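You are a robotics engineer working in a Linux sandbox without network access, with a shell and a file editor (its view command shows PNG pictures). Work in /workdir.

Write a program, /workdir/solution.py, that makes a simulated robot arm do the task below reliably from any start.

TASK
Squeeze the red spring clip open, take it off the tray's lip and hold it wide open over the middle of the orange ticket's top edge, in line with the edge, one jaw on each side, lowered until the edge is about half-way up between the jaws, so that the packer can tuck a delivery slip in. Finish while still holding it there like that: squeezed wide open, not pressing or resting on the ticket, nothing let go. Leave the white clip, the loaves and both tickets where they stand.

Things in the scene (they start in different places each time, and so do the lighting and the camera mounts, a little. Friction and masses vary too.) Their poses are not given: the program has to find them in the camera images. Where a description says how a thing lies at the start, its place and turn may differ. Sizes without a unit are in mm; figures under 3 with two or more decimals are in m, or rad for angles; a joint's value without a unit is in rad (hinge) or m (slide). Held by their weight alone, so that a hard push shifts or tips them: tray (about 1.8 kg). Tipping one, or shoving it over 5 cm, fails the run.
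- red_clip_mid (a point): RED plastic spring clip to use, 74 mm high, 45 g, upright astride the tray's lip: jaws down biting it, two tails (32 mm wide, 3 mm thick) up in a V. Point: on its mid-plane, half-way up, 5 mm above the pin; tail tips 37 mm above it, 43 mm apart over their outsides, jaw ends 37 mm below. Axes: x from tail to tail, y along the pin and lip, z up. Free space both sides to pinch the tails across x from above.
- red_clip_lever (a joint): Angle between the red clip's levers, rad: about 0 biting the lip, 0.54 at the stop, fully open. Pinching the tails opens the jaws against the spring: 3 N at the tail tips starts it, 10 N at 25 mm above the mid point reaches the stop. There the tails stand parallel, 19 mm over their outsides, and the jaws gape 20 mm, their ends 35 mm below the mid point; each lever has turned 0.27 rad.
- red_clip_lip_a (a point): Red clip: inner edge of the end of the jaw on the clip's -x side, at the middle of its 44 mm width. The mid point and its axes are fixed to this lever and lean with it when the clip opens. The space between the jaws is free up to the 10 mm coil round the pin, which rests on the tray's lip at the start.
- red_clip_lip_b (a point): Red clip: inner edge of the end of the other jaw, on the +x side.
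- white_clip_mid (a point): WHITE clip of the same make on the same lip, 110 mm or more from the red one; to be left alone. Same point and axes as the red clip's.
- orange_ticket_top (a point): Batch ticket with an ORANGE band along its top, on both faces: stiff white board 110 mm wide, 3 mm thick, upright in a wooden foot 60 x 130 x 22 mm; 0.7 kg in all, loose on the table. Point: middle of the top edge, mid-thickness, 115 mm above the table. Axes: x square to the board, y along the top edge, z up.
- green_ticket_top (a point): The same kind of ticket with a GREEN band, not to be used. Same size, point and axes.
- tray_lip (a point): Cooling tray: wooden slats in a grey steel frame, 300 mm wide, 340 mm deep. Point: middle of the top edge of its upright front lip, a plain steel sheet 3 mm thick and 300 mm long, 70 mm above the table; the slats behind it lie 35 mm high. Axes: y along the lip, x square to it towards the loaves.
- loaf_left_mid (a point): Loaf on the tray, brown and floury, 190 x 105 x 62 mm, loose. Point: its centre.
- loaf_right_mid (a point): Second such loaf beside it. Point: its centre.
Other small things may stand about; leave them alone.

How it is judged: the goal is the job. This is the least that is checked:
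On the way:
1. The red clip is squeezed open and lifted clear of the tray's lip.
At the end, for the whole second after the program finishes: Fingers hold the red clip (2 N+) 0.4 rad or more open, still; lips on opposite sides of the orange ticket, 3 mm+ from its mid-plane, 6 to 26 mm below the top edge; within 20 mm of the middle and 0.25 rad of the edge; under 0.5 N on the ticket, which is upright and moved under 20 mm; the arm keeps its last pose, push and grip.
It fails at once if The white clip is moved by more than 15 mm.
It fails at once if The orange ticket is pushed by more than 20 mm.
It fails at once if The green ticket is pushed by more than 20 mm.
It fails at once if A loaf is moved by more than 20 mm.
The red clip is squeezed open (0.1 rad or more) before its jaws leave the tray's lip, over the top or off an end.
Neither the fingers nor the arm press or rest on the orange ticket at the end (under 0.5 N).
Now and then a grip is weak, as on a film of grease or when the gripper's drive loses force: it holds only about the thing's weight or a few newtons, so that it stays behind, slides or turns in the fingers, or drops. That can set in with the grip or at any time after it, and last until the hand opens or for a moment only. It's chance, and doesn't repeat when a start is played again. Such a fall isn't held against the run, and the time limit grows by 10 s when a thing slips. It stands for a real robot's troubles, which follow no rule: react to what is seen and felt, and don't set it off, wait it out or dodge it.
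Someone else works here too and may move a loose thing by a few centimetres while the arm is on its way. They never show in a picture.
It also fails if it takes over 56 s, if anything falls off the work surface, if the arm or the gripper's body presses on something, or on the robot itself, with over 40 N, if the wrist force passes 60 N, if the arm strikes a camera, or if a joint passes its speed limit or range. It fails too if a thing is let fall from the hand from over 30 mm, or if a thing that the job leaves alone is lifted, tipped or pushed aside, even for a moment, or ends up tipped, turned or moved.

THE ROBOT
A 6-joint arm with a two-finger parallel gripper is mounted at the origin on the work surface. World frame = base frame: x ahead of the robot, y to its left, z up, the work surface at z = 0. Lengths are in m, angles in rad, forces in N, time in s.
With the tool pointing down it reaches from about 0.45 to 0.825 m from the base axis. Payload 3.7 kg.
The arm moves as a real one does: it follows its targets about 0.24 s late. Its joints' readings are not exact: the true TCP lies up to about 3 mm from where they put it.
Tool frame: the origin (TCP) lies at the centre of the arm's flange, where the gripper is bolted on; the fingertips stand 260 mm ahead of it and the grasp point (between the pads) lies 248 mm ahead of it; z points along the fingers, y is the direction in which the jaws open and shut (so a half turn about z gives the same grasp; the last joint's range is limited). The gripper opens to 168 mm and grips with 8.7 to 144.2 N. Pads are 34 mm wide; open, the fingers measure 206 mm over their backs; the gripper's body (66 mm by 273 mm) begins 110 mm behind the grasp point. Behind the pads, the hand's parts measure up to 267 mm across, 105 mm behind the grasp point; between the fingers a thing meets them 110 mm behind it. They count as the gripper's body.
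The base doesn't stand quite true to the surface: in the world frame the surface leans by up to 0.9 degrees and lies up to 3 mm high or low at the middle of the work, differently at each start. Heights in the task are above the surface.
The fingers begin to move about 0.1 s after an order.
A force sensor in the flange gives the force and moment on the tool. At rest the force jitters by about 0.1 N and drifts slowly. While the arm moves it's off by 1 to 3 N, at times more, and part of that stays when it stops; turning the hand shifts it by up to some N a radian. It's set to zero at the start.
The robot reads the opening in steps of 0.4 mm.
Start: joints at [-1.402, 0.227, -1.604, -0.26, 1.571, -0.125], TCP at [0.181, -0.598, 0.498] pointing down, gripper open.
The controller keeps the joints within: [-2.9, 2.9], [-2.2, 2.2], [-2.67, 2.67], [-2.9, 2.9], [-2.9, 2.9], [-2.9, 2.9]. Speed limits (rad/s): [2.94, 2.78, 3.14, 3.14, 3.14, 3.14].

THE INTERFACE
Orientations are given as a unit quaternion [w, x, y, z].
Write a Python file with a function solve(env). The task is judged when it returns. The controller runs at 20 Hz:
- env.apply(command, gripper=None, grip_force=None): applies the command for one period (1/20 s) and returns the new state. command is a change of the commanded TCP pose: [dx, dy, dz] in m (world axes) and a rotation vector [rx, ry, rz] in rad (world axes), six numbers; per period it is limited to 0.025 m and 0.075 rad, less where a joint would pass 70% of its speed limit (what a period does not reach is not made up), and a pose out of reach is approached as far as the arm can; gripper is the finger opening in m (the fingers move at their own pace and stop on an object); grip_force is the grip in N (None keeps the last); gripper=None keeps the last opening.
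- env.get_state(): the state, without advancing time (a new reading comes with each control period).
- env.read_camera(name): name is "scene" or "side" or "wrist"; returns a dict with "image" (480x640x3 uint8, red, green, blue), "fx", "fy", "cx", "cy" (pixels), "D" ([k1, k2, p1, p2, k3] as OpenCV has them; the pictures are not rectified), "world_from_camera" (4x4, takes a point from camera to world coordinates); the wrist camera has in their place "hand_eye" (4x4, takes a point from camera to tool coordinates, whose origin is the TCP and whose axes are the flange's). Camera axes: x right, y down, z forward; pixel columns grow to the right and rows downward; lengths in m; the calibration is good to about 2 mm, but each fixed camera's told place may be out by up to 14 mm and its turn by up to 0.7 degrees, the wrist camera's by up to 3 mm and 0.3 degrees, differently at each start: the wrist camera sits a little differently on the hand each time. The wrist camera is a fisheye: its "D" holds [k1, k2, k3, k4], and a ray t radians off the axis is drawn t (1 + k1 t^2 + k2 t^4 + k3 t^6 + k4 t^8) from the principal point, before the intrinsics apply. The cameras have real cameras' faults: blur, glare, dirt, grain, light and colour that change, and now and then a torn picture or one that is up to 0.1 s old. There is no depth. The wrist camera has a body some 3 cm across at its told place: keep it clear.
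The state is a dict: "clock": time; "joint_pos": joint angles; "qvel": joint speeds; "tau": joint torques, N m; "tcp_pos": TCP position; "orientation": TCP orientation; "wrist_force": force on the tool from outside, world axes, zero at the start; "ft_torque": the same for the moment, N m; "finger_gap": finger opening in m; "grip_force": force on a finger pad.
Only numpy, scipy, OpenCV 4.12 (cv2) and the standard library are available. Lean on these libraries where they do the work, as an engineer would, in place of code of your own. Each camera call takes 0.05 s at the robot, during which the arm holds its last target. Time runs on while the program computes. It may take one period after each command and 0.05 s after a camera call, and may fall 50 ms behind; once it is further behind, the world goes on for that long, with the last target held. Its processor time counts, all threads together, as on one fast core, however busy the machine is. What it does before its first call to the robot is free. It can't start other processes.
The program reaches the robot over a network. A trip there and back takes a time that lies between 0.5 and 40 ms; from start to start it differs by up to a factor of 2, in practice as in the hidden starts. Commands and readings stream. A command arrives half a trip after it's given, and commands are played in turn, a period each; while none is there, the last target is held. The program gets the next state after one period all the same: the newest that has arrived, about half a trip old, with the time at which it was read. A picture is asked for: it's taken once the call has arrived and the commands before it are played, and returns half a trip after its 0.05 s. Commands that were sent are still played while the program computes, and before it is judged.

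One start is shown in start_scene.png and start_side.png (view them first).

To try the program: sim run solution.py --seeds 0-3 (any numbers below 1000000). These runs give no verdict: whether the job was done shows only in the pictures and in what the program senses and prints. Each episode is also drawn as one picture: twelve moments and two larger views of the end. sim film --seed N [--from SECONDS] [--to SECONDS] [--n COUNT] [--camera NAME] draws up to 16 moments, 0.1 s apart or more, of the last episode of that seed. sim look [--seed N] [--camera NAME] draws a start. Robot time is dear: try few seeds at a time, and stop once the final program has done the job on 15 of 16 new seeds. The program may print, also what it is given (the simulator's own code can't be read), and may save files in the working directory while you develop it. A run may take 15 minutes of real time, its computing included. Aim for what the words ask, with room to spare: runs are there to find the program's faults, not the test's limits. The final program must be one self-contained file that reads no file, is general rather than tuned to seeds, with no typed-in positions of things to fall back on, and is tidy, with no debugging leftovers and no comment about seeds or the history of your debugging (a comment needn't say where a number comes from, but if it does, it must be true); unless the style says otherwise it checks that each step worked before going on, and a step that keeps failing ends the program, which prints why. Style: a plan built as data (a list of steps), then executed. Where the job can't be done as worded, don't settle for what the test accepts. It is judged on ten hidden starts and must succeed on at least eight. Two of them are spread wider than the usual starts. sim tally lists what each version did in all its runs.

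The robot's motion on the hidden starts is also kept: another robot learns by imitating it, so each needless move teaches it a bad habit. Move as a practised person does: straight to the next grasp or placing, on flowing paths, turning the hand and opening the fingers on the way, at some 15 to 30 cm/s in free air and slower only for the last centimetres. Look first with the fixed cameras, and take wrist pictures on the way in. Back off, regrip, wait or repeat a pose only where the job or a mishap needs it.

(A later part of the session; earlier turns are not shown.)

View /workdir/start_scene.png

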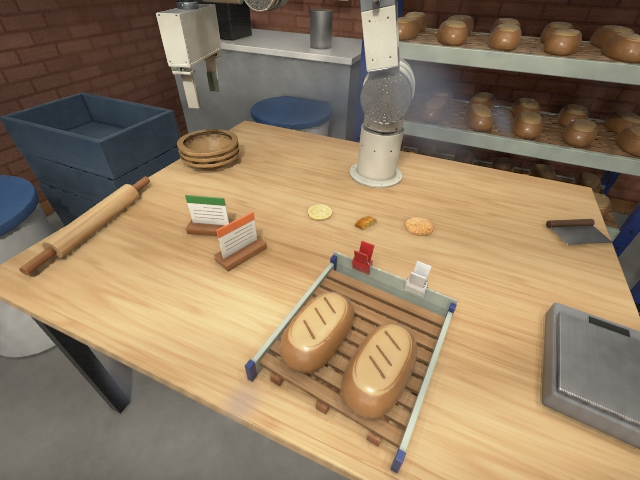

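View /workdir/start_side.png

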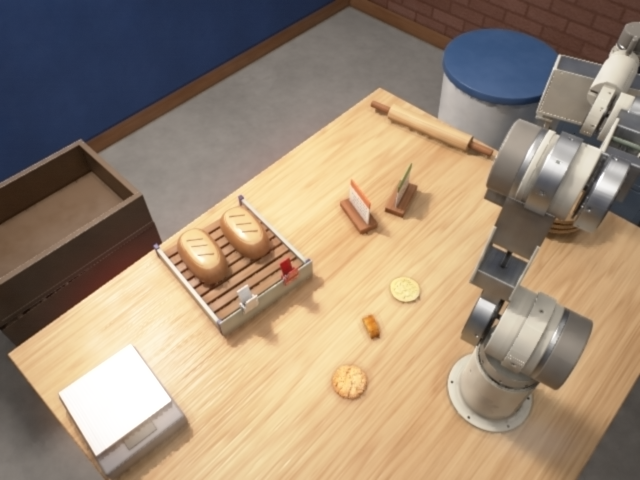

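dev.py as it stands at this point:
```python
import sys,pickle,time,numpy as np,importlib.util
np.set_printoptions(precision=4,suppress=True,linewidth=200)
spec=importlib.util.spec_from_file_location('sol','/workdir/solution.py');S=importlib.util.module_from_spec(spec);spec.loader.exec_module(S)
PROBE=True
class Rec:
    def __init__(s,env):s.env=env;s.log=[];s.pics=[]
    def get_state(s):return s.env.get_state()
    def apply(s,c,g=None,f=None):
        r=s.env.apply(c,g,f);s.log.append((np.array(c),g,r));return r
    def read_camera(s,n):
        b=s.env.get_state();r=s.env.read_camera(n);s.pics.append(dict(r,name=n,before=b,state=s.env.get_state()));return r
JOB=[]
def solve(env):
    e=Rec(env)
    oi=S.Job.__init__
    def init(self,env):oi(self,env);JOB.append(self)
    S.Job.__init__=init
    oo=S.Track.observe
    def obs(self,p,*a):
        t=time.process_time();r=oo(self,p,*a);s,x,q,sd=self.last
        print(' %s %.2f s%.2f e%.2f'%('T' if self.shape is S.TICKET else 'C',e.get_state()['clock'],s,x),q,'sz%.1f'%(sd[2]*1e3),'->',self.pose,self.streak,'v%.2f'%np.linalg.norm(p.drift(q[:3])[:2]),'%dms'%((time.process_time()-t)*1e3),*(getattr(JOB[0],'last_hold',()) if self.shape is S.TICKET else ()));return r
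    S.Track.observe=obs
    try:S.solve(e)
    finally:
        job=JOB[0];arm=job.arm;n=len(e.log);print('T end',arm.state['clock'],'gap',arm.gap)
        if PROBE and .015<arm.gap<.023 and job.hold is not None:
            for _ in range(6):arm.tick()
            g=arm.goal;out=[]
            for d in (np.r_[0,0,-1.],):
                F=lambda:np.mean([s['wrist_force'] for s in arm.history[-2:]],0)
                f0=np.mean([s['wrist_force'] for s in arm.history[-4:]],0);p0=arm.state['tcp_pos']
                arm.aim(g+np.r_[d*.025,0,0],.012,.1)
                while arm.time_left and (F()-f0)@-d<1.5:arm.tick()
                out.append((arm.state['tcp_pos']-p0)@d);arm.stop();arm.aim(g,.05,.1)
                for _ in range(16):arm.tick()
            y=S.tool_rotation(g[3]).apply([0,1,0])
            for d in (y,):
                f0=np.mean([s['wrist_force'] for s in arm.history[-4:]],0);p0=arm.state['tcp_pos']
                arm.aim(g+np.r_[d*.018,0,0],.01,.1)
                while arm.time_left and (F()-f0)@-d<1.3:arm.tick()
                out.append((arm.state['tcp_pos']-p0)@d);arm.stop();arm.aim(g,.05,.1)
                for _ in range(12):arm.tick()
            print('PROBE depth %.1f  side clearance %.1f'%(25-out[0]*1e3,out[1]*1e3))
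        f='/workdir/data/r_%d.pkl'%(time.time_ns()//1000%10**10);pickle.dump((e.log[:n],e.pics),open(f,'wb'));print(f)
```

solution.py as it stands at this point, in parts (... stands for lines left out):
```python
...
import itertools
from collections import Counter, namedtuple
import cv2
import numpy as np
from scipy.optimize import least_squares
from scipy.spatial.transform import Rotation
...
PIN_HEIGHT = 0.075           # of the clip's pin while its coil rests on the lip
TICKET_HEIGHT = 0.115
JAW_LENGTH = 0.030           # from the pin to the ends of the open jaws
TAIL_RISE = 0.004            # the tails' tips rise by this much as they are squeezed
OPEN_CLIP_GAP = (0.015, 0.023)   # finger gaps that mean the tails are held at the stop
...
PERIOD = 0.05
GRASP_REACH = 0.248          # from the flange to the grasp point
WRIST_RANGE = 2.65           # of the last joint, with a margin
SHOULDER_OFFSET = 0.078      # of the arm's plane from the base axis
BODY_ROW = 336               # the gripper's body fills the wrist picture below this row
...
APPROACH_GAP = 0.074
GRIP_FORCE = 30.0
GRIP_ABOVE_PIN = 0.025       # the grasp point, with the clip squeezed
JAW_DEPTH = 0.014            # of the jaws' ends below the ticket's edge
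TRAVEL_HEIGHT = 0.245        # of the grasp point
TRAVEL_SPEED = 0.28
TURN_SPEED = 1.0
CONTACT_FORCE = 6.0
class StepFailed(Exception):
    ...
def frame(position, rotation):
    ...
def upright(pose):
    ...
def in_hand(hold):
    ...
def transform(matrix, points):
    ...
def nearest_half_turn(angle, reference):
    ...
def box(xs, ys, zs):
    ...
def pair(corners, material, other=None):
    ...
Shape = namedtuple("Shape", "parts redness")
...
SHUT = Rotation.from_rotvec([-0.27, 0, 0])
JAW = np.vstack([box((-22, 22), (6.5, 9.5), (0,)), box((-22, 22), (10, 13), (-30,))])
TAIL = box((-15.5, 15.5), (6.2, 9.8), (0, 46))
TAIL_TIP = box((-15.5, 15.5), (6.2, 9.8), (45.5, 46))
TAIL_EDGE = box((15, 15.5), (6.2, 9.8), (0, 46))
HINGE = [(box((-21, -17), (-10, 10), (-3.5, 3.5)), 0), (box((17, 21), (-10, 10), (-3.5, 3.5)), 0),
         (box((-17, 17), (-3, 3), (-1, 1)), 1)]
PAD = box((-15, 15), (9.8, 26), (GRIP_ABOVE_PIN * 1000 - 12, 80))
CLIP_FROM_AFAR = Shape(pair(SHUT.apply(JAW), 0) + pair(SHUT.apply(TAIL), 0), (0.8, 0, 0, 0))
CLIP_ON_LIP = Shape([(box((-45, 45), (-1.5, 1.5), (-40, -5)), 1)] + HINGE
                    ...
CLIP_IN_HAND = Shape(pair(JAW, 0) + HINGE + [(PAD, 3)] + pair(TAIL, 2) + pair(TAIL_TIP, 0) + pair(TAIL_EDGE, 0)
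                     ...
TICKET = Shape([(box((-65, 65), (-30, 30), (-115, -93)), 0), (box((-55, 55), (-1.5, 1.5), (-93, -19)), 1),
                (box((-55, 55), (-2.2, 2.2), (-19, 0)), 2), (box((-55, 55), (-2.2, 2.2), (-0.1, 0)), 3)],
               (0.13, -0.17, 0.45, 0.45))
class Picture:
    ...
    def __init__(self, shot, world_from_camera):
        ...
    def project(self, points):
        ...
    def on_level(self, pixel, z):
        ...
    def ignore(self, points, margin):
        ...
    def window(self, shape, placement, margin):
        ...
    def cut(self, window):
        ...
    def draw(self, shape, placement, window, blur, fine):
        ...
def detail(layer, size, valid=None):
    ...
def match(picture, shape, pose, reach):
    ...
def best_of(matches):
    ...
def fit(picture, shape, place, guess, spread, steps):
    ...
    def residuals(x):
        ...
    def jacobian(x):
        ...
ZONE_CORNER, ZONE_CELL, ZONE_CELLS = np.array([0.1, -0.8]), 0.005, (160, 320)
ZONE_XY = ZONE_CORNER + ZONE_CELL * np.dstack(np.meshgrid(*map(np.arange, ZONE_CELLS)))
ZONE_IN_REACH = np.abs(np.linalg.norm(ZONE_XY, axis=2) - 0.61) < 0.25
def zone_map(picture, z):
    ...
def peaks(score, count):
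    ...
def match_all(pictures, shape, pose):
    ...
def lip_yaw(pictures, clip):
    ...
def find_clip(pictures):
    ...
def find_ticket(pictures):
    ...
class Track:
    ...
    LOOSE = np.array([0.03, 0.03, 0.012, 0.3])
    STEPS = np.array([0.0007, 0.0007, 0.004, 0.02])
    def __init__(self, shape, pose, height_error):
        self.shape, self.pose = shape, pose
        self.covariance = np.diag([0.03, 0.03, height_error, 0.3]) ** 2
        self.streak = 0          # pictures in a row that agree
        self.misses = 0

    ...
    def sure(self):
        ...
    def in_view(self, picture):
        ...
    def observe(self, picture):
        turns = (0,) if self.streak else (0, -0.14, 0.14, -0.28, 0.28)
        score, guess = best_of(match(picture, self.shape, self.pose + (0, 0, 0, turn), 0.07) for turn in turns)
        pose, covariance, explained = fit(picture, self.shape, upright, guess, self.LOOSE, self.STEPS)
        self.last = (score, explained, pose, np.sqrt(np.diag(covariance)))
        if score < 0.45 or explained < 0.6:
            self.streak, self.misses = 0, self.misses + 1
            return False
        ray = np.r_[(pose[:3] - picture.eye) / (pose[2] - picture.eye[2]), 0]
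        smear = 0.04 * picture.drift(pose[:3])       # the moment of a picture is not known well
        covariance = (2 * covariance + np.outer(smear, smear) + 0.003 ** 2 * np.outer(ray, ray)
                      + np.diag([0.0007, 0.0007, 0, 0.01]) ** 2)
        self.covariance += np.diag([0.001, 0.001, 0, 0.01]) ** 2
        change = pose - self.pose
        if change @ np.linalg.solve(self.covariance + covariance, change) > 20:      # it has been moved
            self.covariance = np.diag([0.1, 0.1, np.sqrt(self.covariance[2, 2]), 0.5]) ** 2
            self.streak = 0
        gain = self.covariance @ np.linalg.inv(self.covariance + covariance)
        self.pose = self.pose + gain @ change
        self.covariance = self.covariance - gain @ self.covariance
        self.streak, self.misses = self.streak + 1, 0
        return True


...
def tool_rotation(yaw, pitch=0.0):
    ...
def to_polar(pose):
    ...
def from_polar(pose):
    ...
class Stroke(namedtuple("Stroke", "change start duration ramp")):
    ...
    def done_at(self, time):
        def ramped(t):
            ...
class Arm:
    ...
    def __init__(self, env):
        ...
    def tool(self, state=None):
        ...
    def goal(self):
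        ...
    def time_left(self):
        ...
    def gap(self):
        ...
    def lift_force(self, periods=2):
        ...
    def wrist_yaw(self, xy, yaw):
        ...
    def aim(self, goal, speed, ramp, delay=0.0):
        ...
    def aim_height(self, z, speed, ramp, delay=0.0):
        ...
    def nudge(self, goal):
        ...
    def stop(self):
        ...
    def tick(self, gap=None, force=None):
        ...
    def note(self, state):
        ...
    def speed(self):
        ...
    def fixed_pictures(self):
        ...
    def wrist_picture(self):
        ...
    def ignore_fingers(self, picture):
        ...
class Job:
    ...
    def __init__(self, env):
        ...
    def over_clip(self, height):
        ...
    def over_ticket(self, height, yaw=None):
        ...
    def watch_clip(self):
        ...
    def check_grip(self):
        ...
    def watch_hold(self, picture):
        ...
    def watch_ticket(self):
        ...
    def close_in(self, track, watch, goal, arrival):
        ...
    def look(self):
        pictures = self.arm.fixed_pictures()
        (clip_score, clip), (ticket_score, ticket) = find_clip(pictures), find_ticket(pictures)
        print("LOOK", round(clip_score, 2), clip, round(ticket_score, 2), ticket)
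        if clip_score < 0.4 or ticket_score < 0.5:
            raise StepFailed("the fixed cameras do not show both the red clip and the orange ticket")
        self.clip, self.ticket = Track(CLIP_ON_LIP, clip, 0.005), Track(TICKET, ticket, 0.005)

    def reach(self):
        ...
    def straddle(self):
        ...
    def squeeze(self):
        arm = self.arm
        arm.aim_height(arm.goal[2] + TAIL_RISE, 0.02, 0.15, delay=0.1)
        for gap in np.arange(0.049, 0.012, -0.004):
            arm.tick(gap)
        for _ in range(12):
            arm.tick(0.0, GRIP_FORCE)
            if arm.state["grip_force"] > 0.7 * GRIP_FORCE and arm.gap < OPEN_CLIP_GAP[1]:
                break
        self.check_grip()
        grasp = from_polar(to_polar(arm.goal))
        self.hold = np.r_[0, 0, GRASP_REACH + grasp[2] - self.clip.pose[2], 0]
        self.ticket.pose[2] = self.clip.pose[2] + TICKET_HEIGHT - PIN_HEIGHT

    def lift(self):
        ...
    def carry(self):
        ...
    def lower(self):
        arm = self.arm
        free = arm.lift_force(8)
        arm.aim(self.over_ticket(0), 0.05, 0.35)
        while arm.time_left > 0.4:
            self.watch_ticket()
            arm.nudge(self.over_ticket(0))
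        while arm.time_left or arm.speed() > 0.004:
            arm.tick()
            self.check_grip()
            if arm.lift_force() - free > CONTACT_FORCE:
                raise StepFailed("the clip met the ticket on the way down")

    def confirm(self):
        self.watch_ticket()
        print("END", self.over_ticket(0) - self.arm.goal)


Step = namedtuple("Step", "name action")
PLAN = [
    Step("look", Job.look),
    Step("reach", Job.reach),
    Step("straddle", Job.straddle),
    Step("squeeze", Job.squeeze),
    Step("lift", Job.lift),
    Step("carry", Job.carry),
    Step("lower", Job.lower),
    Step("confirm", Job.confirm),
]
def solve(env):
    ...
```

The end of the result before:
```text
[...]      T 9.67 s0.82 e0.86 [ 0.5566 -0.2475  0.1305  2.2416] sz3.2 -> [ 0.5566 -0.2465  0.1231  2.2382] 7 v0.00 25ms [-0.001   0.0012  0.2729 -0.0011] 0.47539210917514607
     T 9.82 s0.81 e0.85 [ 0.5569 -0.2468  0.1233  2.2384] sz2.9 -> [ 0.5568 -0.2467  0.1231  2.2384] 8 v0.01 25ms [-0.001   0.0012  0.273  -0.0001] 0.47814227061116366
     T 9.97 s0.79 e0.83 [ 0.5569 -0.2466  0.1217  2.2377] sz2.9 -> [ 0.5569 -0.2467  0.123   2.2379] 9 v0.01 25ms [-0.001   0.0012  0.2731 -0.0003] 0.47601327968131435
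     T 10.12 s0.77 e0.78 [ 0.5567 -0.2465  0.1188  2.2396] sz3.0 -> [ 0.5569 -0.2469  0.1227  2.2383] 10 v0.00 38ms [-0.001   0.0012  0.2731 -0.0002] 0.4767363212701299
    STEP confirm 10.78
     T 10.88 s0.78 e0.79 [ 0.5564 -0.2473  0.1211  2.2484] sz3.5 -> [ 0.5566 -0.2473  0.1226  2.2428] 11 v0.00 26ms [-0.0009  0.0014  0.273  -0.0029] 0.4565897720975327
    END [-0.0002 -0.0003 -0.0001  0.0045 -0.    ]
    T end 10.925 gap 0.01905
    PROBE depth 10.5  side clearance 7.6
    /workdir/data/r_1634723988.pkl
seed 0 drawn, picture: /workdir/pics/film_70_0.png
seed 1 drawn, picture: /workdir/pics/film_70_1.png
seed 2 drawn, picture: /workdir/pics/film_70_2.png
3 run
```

```bash
cd /workdir; sim run dev.py --seeds 3-10 > out1.txt; grep -E "^seed.*ran|peaks|PROBE|r_|: the|Error|END" out1.txt
```

View /workdir/pics/film_70_2.png

```text
seed 3: ran (17.47 s, 0.41 s of it while the program computed)
  peaks (forces smoothed over 0.04 s; joint_speed as a share of its limit): {'wrist_N': 11.96, 'joint_speed': 0.22}
    END [-0.0005 -0.0001 -0.0003 -0.0018 -0.    ]
    PROBE depth 11.5  side clearance 8.2
    /workdir/data/r_1672410778.pkl
seed 4: ran (18.07 s, 0.39 s of it while the program computed)
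  peaks (forces smoothed over 0.04 s; joint_speed as a share of its limit): {'wrist_N': 14.79, 'joint_speed': 0.19}
    END [-0.0003 -0.0004  0.0004 -0.0001 -0.    ]
    PROBE depth 4.7  side clearance 6.1
    /workdir/data/r_1672597736.pkl
seed 5: ran (16.17 s, 0.5 s of it while the program computed)
  peaks (forces smoothed over 0.04 s; joint_speed as a share of its limit): {'wrist_N': 12.83, 'joint_speed': 0.44}
    END [-0.     -0.0003 -0.0008  0.0002 -0.    ]
    PROBE depth 15.3  side clearance 7.6
    /workdir/data/r_1671441441.pkl
seed 6: ran (16.19 s, 0.58 s of it while the program computed)
  peaks (forces smoothed over 0.04 s; joint_speed as a share of its limit): {'wrist_N': 12.64, 'joint_speed': 0.2}
    END [-0.0003 -0.0002 -0.0011 -0.0045 -0.    ]
    PROBE depth 15.2  side clearance 8.0
    /workdir/data/r_1672254668.pkl
seed 7: ran (18.47 s, 0.37 s of it while the program computed)
  peaks (forces smoothed over 0.04 s; joint_speed as a share of its limit): {'wrist_N': 13.21, 'joint_speed': 0.2}
    END [ 0.     -0.0003  0.0014  0.0034 -0.    ]
    PROBE depth 8.0  side clearance 7.1
    /workdir/data/r_1690903964.pkl
seed 8: ran (16.29 s, 0.45 s of it while the program computed)
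  peaks (forces smoothed over 0.04 s; joint_speed as a share of its limit): {'wrist_N': 14.32, 'joint_speed': 0.22}
    END [-0.0002 -0.0001 -0.0001 -0.     -0.    ]
    PROBE depth 14.0  side clearance 6.7
    /workdir/data/r_1690577794.pkl
seed 9: ran (16.49 s, 0.45 s of it while the program computed)
  peaks (forces smoothed over 0.04 s; joint_speed as a share of its limit): {'wrist_N': 14.54, 'joint_speed': 0.42}
    END [ 0.     -0.0001  0.     -0.0022 -0.    ]
    PROBE depth 15.2  side clearance 8.2
    /workdir/data/r_1690719790.pkl
seed 10: ran (17.05 s, 0.46 s of it while the program computed)
  peaks (forces smoothed over 0.04 s; joint_speed as a share of its limit): {'wrist_N': 13.01, 'joint_speed': 0.45}
    END [-0.0002 -0.     -0.0005  0.0016 -0.    ]
    PROBE depth 13.9  side clearance 6.7
    /workdir/data/r_1691098357.pkl
```

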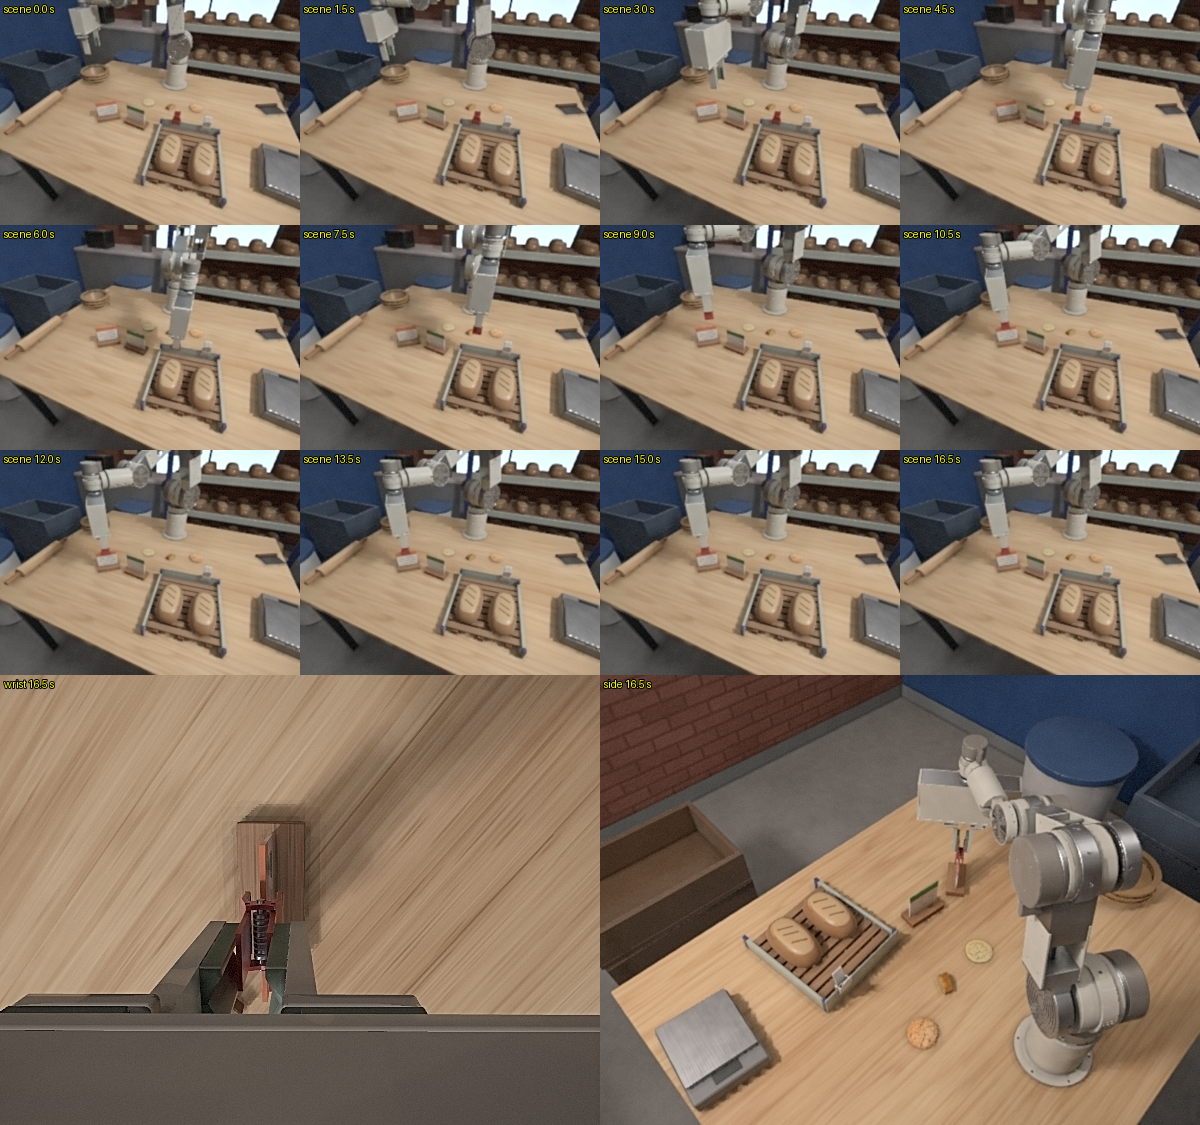

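```bash
cd /workdir; cat > off.py <<'E'
import pickle,sys,re,numpy as np,cv2
import solution as S
from solution import *
np.set_printoptions(precision=1,suppress=True,linewidth=220)
runs=[('data/r_1633818539.pkl',5.6),('data/r_1635233510.pkl',5.9),('data/r_1634723988.pkl',10.5)]
for d,f in re.findall(r'PROBE depth (\S+).*\n\s+(\S+pkl)',open('out1.txt').read()):runs.append((f,float(d)))
class E:
    def __init__(s,c):s.c=c;s.st=c['before']
    def get_state(s):return s.st
    def read_camera(s,n):s.st=s.c['state'];return s.c
def load(f,depth):
    log,pics=pickle.load(open(f,'rb'));L=[s for _,_,s in log]
    ig=next(i for i,s in enumerate(L) if s['grip_force']>21);zg=L[ig+2]['tcp_pos'][2];e=L[-1];g=L[ig]
    truth=(e['tcp_pos'][2]-zg)-.03+depth/1e3
    yaw=lambda s:np.arctan2(*Rotation.from_quat(s['orientation'],scalar_first=True).as_matrix()[1::-1,0])
    C=[];T=[]
    for c in pics[2:]:
        a=Arm(E(c));p=a.wrist_picture();a.ignore_fingers(p)
        p.rgb=cv2.remap(c['image'],*Picture._maps[(c['fx'],*c['D'])],cv2.INTER_LINEAR,borderMode=cv2.BORDER_REPLICATE).astype(np.float32)
        p.chroma=None
        if c['state']['clock']<g['clock']:C.append(p)
        else:
            p.ignore(transform(p.tool@in_hand([0,0,.273,0]),np.vstack([k for k,_ in pair(JAW,0)+pair(TAIL,0)])),7);T.append(p)
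    return dict(truth=truth,C=C,T=T[1:],c=np.r_[g['tcp_pos'][:2],zg-.273,yaw(g)],t=np.r_[e['tcp_pos'][:2],zg-.273+truth,yaw(e)],fz=[s['wrist_force'][2] for s in L[ig-8:ig+5]])
R=[load(*r) for r in runs]
def feat(p,pose,mode):
    im=cv2.GaussianBlur(p.rgb,(3,3),.7)
    if mode=='log':
        l=np.log(im+2+.06*p.rgb.mean());return np.ascontiguousarray(l[...,0]-l[...,1])
    u,v=p.project(pose[:3]).astype(int);w=im[max(v-90,0):min(v+90,330),max(u-90,0):u+90]
    if mode=='lin':
        k=np.median(w[...,0]/(w[...,1]+1));return ((im[...,0]-k*im[...,1])/np.median(w[...,1])).astype(np.float32)
    if mode=='gam':
        im=(im/255)**2.2;w=(w/255)**2.2;k=np.median(w[...,0]/(w[...,1]+1e-3));return ((im[...,0]-k*im[...,1])/np.median(w[...,1])).astype(np.float32)
def tick(ht,bh=19,hw=55):return Shape([(box((-65,65),(-30,30),(-115,-93)),0),(box((-55,55),(-1.5,1.5),(-93,-bh)),1),(box((-hw,hw),(-ht,ht),(-bh,0)),2),(box((-hw,hw),(-ht,ht),(-.1,0)),3)],TICKET.redness)
def est(P,shape,pose,mode):
    o=[]
    for p in P:
        if not Track(shape,pose,1).in_view(p):continue
        p.red=feat(p,pose,'log');s,g=match(p,shape,pose,.02);p.red=feat(p,pose,mode)
        x,c,e=fit(p,shape,upright,g,Track.LOOSE,Track.STEPS);x,c,e=fit(p,shape,upright,x,Track.LOOSE*3,Track.STEPS);o.append(((x[2]-pose[2])*1e3,c[2,2]**.5*1e3,e))
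    return np.array(o)
if __name__=='__main__':
    print('truth',np.array([r['truth']*1e3 for r in R]));print('pin',np.array([r['c'][2]*1e3 for r in R]))
    for r in R:print(np.array(r['fz']))
    for mode in('log','lin'):
        print(mode,'clip',np.array([np.median(est(r['C'],CLIP_ON_LIP,r['c'],mode)[:,0]) for r in R]))
    for mode,ht in(('log',2.2),('log',3),('lin',2.2),('lin',1.8)):
        print(mode,ht)
        for r in R:o=est(r['T'],tick(ht),r['t'],mode);print('  ',o[:,0],o[:,1],int(100*o[:,2].mean()))
E
OMP_NUM_THREADS=1 python3 off.py
```

```text
truth [38.1 40.5 36.4 42.6 42.2 36.3 40.2 34.8 40.6 41.7 38.6]
pin [80.9 75.8 84.2 79.4 76.8 79.6 85.1 85.4 81.3 85.  76.6]
[-0.1 -0.2 -0.4  0.  14.7 15.2 12.6  9.5  4.8  5.5  5.   4.4  2.8]
[ 0.6  0.1  0.   0.7 12.  11.8  6.3  3.1  2.6  2.6  1.1  0.7 -0.8]
[ 0.3  0.3  0.1  0.4 11.3 13.4 10.3  7.8  4.1  4.1  3.8  3.3  0.6]
[-0.1 -0.2 -0.3  0.2 10.7 12.1  8.   7.5  3.   3.3  2.7  2.  -0.5]
[ 0.5  0.7  0.3  0.4 15.  14.5 11.9  9.9  6.1  6.6  6.3  5.7  3.3]
[ 0.3  0.2 -0.2  0.5 11.7 13.   9.   7.3  4.   4.   3.5  2.6 -0.2]
[ 0.2  0.5 -0.2  0.5 14.4 13.9 11.5  9.   4.1  4.8  4.2  3.6  1.6]
[ 0.6  0.4  0.2  0.8 15.2 14.3 11.   9.6  4.7  4.7  4.1  3.7  1.4]
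[ 0.3  0.  -0.2  0.5 14.3 12.4  8.8  7.5  4.8  4.4  4.1  3.6  1.2]
[-0.1 -0.1 -0.4  3.1  7.  11.   8.2  6.4  3.3  3.6  3.1  2.1 -0.9]
[ 0.4  0.4  0.   0.4 13.1 12.7  9.7  8.1  3.9  4.4  3.7  3.3  0.9]
log clip [ 0.6  0.7  0.4 -1.6 -0.4 -1.6  0.2 -1.2 -0.9  0.2  0.2]
lin clip [ 3.8  7.4  0.6  3.9  1.6  4.4  2.3  1.3  1.2 -0.9  4.7]
log 2.2
   [ 6.  13.8 19.2 -0.2  3.2  5.   1.1  9.7  1.9  1.6  0.3] [1.3 2.9 3.7 3.2 2.9 3.2 2.9 2.5 3.  2.8 3. ] 95
   [ 4.8  3.8  7.8  3.8 11.8  3.5  3.6  6.   6.9  6.   6. ] [1.2 1.2 2.2 2.  2.6 2.4 2.3 2.3 2.2 2.  1.8] 88
   [ 7.9  0.7 -0.4  0.9  1.3  1.6  3.3  5.7  0.6 26.3  4.7] [1.4 1.5 1.6 4.7 2.  2.7 3.8 2.8 3.3 3.2 3.5] 86
   [-3.4 -0.9 25.3 13.9  4.7  1.1 -1.1 -1.6 -0.4  2.9 -0. ] [1.3 1.6 3.6 2.2 1.8 1.9 1.9 2.2 2.2 2.2 2.2] 94
   [ 0.3 -2.1  7.1 25.  19.1  3.3 18.  21.9  8.7  5.2 10.5 10.8] [0.9 1.4 2.1 3.2 3.2 2.8 3.1 3.1 2.7 3.1 2.7 2.7] 94
   [  4.9   0.1  -5.1  -4.9  -3.6  -8.1 -10.4  -7.4  -5.6  -8.1  -9.8] [1.4 1.3 2.4 3.8 3.9 3.2 2.9 2.5 2.4 2.  2.4] 92
   [ -0.8  -8.7   2.9  -1.3  -0.3  -2.3  -6.3  -6.5  -5.7  -2.7 -14.5] [1.1 1.5 2.9 3.1 2.2 3.  3.1 2.9 2.4 2.1 2.1] 90
   [ 0.   3.1  0.3  6.  16.4  4.5  0.7  6.5 15.6] [3.1 2.7 2.5 3.2 3.2 2.7 1.9 3.1 2.5] 93
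   [-12.1  14.4   6.7   2.9   3.8  -1.9  -0.5  -0.9  -0.7  -1.6  -2.3] [1.5 3.2 4.9 4.4 3.1 2.9 3.1 2.9 2.6 3.  2.9] 96
   [-4.7 -7.6 -0.3 19.9  5.2 -0.9  1.4  1.  -2.4 -3.4 -0.8] [1.3 1.5 1.9 8.6 3.9 3.5 3.1 2.7 2.9 3.4 3.2] 92
   [ 3.5 -0.4 -0.6 -3.2 -1.9 -0.6 -3.2 -4.  -6.3 -6.1 -6.4] [1.1 1.2 1.4 2.4 2.5 2.8 2.5 2.6 2.4 2.1 2.1] 96
log 3
   [  4.1   1.3   5.   -2.6  -3.2  -3.3  -1.9  -5.3  -2.   -5.9 -10.6] [1.3 2.4 4.  3.7 2.9 3.  2.6 2.2 2.8 2.6 2.9] 95
   [4.7 2.7 5.6 7.8 9.8 0.8 2.6 1.9 4.4 3.1 1.5] [1.2 1.2 2.2 1.9 2.4 2.5 2.3 2.1 2.2 2.2 2.1] 90
   [  4.2  -1.4  -2.   -8.7  -5.7  -5.7  -9.6 -11.  -20.   -1.5 -15. ] [1.4 1.4 1.7 2.9 2.6 3.  3.6 3.1 2.8 3.1 2.8] 85
   [-7.2 -6.2  7.5  5.4  0.3 -0.7 -4.9 -6.3 -5.7 -7.  -8. ] [1.6 1.5 4.3 1.9 2.1 2.1 2.5 2.9 3.  2.6 2.4] 95
   [-0.3 -3.9  1.5  9.7 10.6 -3.   9.   6.   1.3 -3.3  2.5 -1.6] [1.1 1.2 2.1 3.  3.4 3.5 2.9 2.9 2.8 2.9 2.9 2.4] 94
   [  0.1  -1.3  -6.3  -6.2  -8.8 -16.9 -16.6 -16.5 -13.7 -14.1 -16.3] [1.4 1.3 2.5 3.8 3.9 3.3 2.4 2.2 2.1 1.8 1.8] 92
   [ -1.5 -10.2  -0.4  -7.4  -7.7 -13.  -14.7 -14.1 -16.7 -16.9 -22.8] [1.1 1.4 2.5 3.1 2.4 2.5 3.  2.9 2.5 2.4 2.5] 89
   [ 0.3 -5.6 -7.4 -6.4 -4.2 -1.7  0.1 -3.5  5. ] [3.3 2.7 1.9 2.2 3.  2.9 3.2 2.5 2.7] 93
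   [-29.9  -1.5  -0.   -8.2  -7.9  -6.6  -5.6  -9.8  -0.5 -11.2 -12.3] [1.5 3.4 5.1 4.8 3.1 2.5 2.7 3.1 2.9 3.1 3.4] 96
   [ -7.3 -11.8  -2.5 -19.8   7.9  -7.7  -5.6  -5.  -13.2  -8.8  -7.2] [1.3 1.5 1.9 6.2 2.9 4.  2.6 3.3 3.1 2.8 3.9] 92
   [  2.2  -1.9  -0.1  -1.5  -3.9  -3.6  -7.1  -7.9  -9.5 -12.  -10.5] [1.3 1.3 1.3 2.4 2.4 2.8 2.6 2.5 1.9 1.9 2. ] 96
lin 2.2
   [ 5.5  3.4  6.7 -2.1 -0.   0.5 -1.2 -0.6 -1.7 -1.9 -5.8] [1.3 3.2 4.5 3.3 3.2 2.8 2.9 2.8 2.8 3.  3.2] 97
   [5.7 5.2 5.8 1.7 8.9 3.8 4.5 4.9 4.1 6.1 1.3] [1.2 1.3 2.7 2.2 2.6 2.5 2.5 2.1 2.5 2.  2. ] 95
   [ 7.7  0.3 -0.2 -3.6  1.5 -1.1 -0.7  1.1  2.1 -5.4 -5.6] [1.4 1.5 1.6 4.7 2.  2.6 4.4 3.5 3.4 3.3 3.9] 89
   [ -1.2  -5.    4.5  -1.4   0.1  -3.   -2.3  -2.1  -5.1  -3.  -14.2] [1.5 1.5 4.3 1.9 2.8 1.9 2.  2.2 2.3 2.2 2. ] 96
   [ 1.7 -1.   1.3 12.3  0.8 -3.4  6.3  3.   4.3 -5.1  7.3 -5.5] [1.  1.7 2.3 3.  3.3 3.6 2.9 3.3 2.8 2.8 2.7 3.1] 96
   [ 1.5  0.4 -2.2 -0.9 -1.5 -0.5 -4.9 -1.7  1.5 -7.7 -6.6] [1.4 1.4 3.5 5.8 5.3 3.5 3.2 2.5 2.5 2.8 2.9] 93
   [  1.1  -7.1   2.   -4.5  -3.   -6.   -9.9 -10.2  -6.5  -9.1 -10.1] [1.2 1.8 3.3 3.5 2.3 2.2 2.8 2.6 2.2 2.  2. ] 92
   [ 0.8  0.6 -0.9  1.9  5.7  1.5  5.8  0.8  7.1] [3.1 3.  2.8 3.4 2.9 2.9 2.7 3.6 2.6] 96
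   [-15.8  14.7   8.7   4.    3.4   3.8   0.7   1.5  -1.8  -2.8  -2.6] [1.6 3.7 4.9 4.9 3.2 2.8 3.2 2.7 3.1 3.7 2.9] 97
   [ -5.5 -12.6  -3.4  -1.6   5.3  -2.9  -1.6   0.2  -3.1  -5.9  -1.8] [1.3 1.5 1.8 5.7 4.7 3.8 3.  3.1 3.  3.3 3.5] 93
   [ 2.6 -1.  -2.3 -1.   3.5  2.   1.7  1.  -1.8 -2.7 -1.6] [1.2 1.3 1.4 2.8 2.4 3.  2.9 2.5 2.4 2.  2.2] 95
lin 1.8
   [ 5.5 13.1 13.6 -3.8  2.9  5.1  3.3  4.3 -0.8 -1.3  4.2] [1.4 3.4 4.9 4.1 3.8 3.1 2.8 2.8 2.7 3.1 3. ] 96
   [ 7.2  6.7  7.8 11.7  7.9  9.9 10.2 10.6  4.1 10.4  5.3] [1.2 1.4 2.6 2.2 2.7 2.3 2.5 2.2 2.1 1.8 2.4] 94
   [ 8.6  1.6  0.8 -0.   1.1  8.5  4.1  2.5  4.9  6.2  1.3] [1.4 1.6 1.7 4.6 2.3 2.9 4.2 3.3 3.8 3.7 3.3] 89
   [ 0.4 -2.1 12.8  4.6 -0.9  2.9  1.   1.7  2.5 -0.  -1.1] [1.5 1.7 4.7 1.9 1.4 1.9 1.7 2.  2.  2.2 2. ] 96
   [ 2.4 -0.3  4.3 18.1 11.6  7.9  7.   6.9  4.8  7.7  9.4  5. ] [1.3 1.6 2.2 3.  2.9 3.2 2.9 2.9 2.4 2.9 2.8 2.8] 96
   [ 4.1  0.5 -2.1  0.7  0.9 -0.7  3.   1.9  4.1  0.7 -3.1] [1.3 1.4 3.5 5.9 5.1 3.7 3.  2.5 2.5 2.6 2.9] 93
   [ 2.2 -6.   4.  -3.5  5.3 -3.1 -0.9 -6.   1.1 -1.3 -4. ] [1.2 1.8 3.1 3.5 2.4 2.4 2.8 2.4 2.  1.8 1.7] 92
   [ 1.4  7.3  3.3  5.5  6.4 12.3  6.9 11.2 13.4] [3.5 2.8 3.  3.3 3.3 2.7 2.4 3.1 2.6] 96
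   [-8.  25.2 16.3  8.5  6.8  1.9  4.1  2.9  0.2  1.4  2.3] [1.6 3.6 5.5 4.9 2.5 2.6 2.6 2.7 3.  3.3 2.9] 96
   [-5.5 -9.  -3.4  3.1  1.9  3.8  2.1  3.6  5.   3.3  2.7] [1.3 1.7 2.1 6.8 4.  3.4 2.9 2.6 2.6 3.8 3.3] 93
   [ 3.9 -0.3 -1.6 -3.3  5.5  4.7  3.1  1.7  0.2  0.4 -0.2] [1.2 1.4 1.4 2.7 2.8 3.2 2.8 2.6 2.2 2.1 2.2] 95
```

```bash
cd /workdir; python3 - <<'E'
s=open('solution.py').read()
s=s.replace('''        self.streak, self.misses = self.streak + 1, 0
''','''        self.streak, self.misses = self.streak + 1, 0
''')
s=s.replace("Track(TICKET, ticket, 0.005)","Track(TICKET, ticket, 0.0001)")
s=s.replace("fit(picture, self.shape, upright, guess, self.LOOSE, self.STEPS)","fit(picture, self.shape, upright, guess, self.spread, self.STEPS)")
s=s.replace("        self.streak = 0          #","        self.spread = np.r_[0.03, 0.03, 2 * height_error, 0.3]\n        self.streak = 0          #")
s=s.replace('''TAIL_RISE, 0.02, 0.15, delay=0.1)
''','''TAIL_RISE, 0.02, 0.15)
        arm.tick(0.058)
''')
s=s.replace('''            self.watch_ticket()
            arm.nudge(self.over_ticket(0))
''','''            arm.fixed_pictures()
            self.watch_ticket()
            arm.nudge(self.over_ticket(0))
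''').replace('''        print("END"''','''        self.arm.fixed_pictures()
        print("END"''')
open('solution.py','w').write(s)
s=open('dev.py').read()
s=s.replace("            print('PROBE depth %.1f  side clearance %.1f'%(25-out[0]*1e3,out[1]*1e3))","""            print('PROBE depth %.1f  side clearance %.1f'%(25-out[0]*1e3,out[1]*1e3));info=dict(depth=25-out[0]*1e3,ticket=job.ticket.pose,hold=job.hold)""").replace("(e.log[:n],e.pics)","(e.log[:n],e.pics,info)").replace("n=len(e.log);","n=len(e.log);info={};")
open('dev.py','w').write(s)
E
sim run dev.py --seeds 11-20 > out2.txt; grep -E "^seed.*ran|peaks|PROBE|: the|Error|END" out2.txt
```

```text
seed 11: ran (17.78 s, 0.51 s of it while the program computed)
  peaks (forces smoothed over 0.04 s; joint_speed as a share of its limit): {'wrist_N': 13.63, 'joint_speed': 0.42}
    END [-0.0005 -0.0007  0.      0.009  -0.    ]
    PROBE depth 17.1  side clearance 8.1
seed 12: ran (16.62 s, 0.45 s of it while the program computed)
  peaks (forces smoothed over 0.04 s; joint_speed as a share of its limit): {'wrist_N': 12.98, 'joint_speed': 0.4}
    END [-0.0008 -0.0003  0.      0.001  -0.    ]
    PROBE depth 18.3  side clearance 8.7
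seed 13: ran (17.23 s, 0.49 s of it while the program computed)
  peaks (forces smoothed over 0.04 s; joint_speed as a share of its limit): {'wrist_N': 12.47, 'joint_speed': 0.2}
    END [ 0.      0.0005  0.      0.0014 -0.    ]
    PROBE depth 13.1  side clearance 7.6
seed 14: ran (18.18 s, 0.88 s of it while the program computed)
  peaks (forces smoothed over 0.04 s; joint_speed as a share of its limit): {'wrist_N': 15.37, 'joint_speed': 0.38}
    END [ 0.0002 -0.0005 -0.     -0.0034 -0.    ]
    PROBE depth 17.4  side clearance 9.6
seed 15: ran (19.42 s, 0.5 s of it while the program computed)
  peaks (forces smoothed over 0.04 s; joint_speed as a share of its limit): {'wrist_N': 15.54, 'joint_speed': 0.28}
    END [-0.0003 -0.0001 -0.     -0.002  -0.    ]
    PROBE depth 7.6  side clearance 7.0
seed 16: ran (16.66 s, 0.42 s of it while the program computed)
  peaks (forces smoothed over 0.04 s; joint_speed as a share of its limit): {'wrist_N': 12.02, 'joint_speed': 0.45}
    END [-0.0002 -0.0004  0.      0.0017 -0.    ]
    PROBE depth 16.4  side clearance 9.1
seed 17: ran (18.27 s, 0.47 s of it while the program computed)
  peaks (forces smoothed over 0.04 s; joint_speed as a share of its limit): {'wrist_N': 14.49, 'joint_speed': 0.34}
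    END [-0.0003 -0.0006 -0.     -0.0041 -0.    ]
    PROBE depth 9.4  side clearance 6.6
seed 18: ran (18.2 s, 0.69 s of it while the program computed)
  peaks (forces smoothed over 0.04 s; joint_speed as a share of its limit): {'wrist_N': 11.34, 'joint_speed': 0.21}
    END [-0.0001  0.0001 -0.      0.0017 -0.    ]
    PROBE depth 15.8  side clearance 9.6
seed 19: ran (19.04 s, 0.41 s of it while the program computed)
  peaks (forces smoothed over 0.04 s; joint_speed as a share of its limit): {'wrist_N': 11.05, 'joint_speed': 0.17}
    END [-0.0001  0.      0.     -0.0023 -0.    ]
    PROBE depth 9.8  side clearance 7.1
seed 20: ran (16.58 s, 0.48 s of it while the program computed)
  peaks (forces smoothed over 0.04 s; joint_speed as a share of its limit): {'wrist_N': 11.99, 'joint_speed': 0.45}
    END [-0.0003 -0.0004  0.     -0.0033 -0.    ]
    PROBE depth 18.3  side clearance 9.1
```

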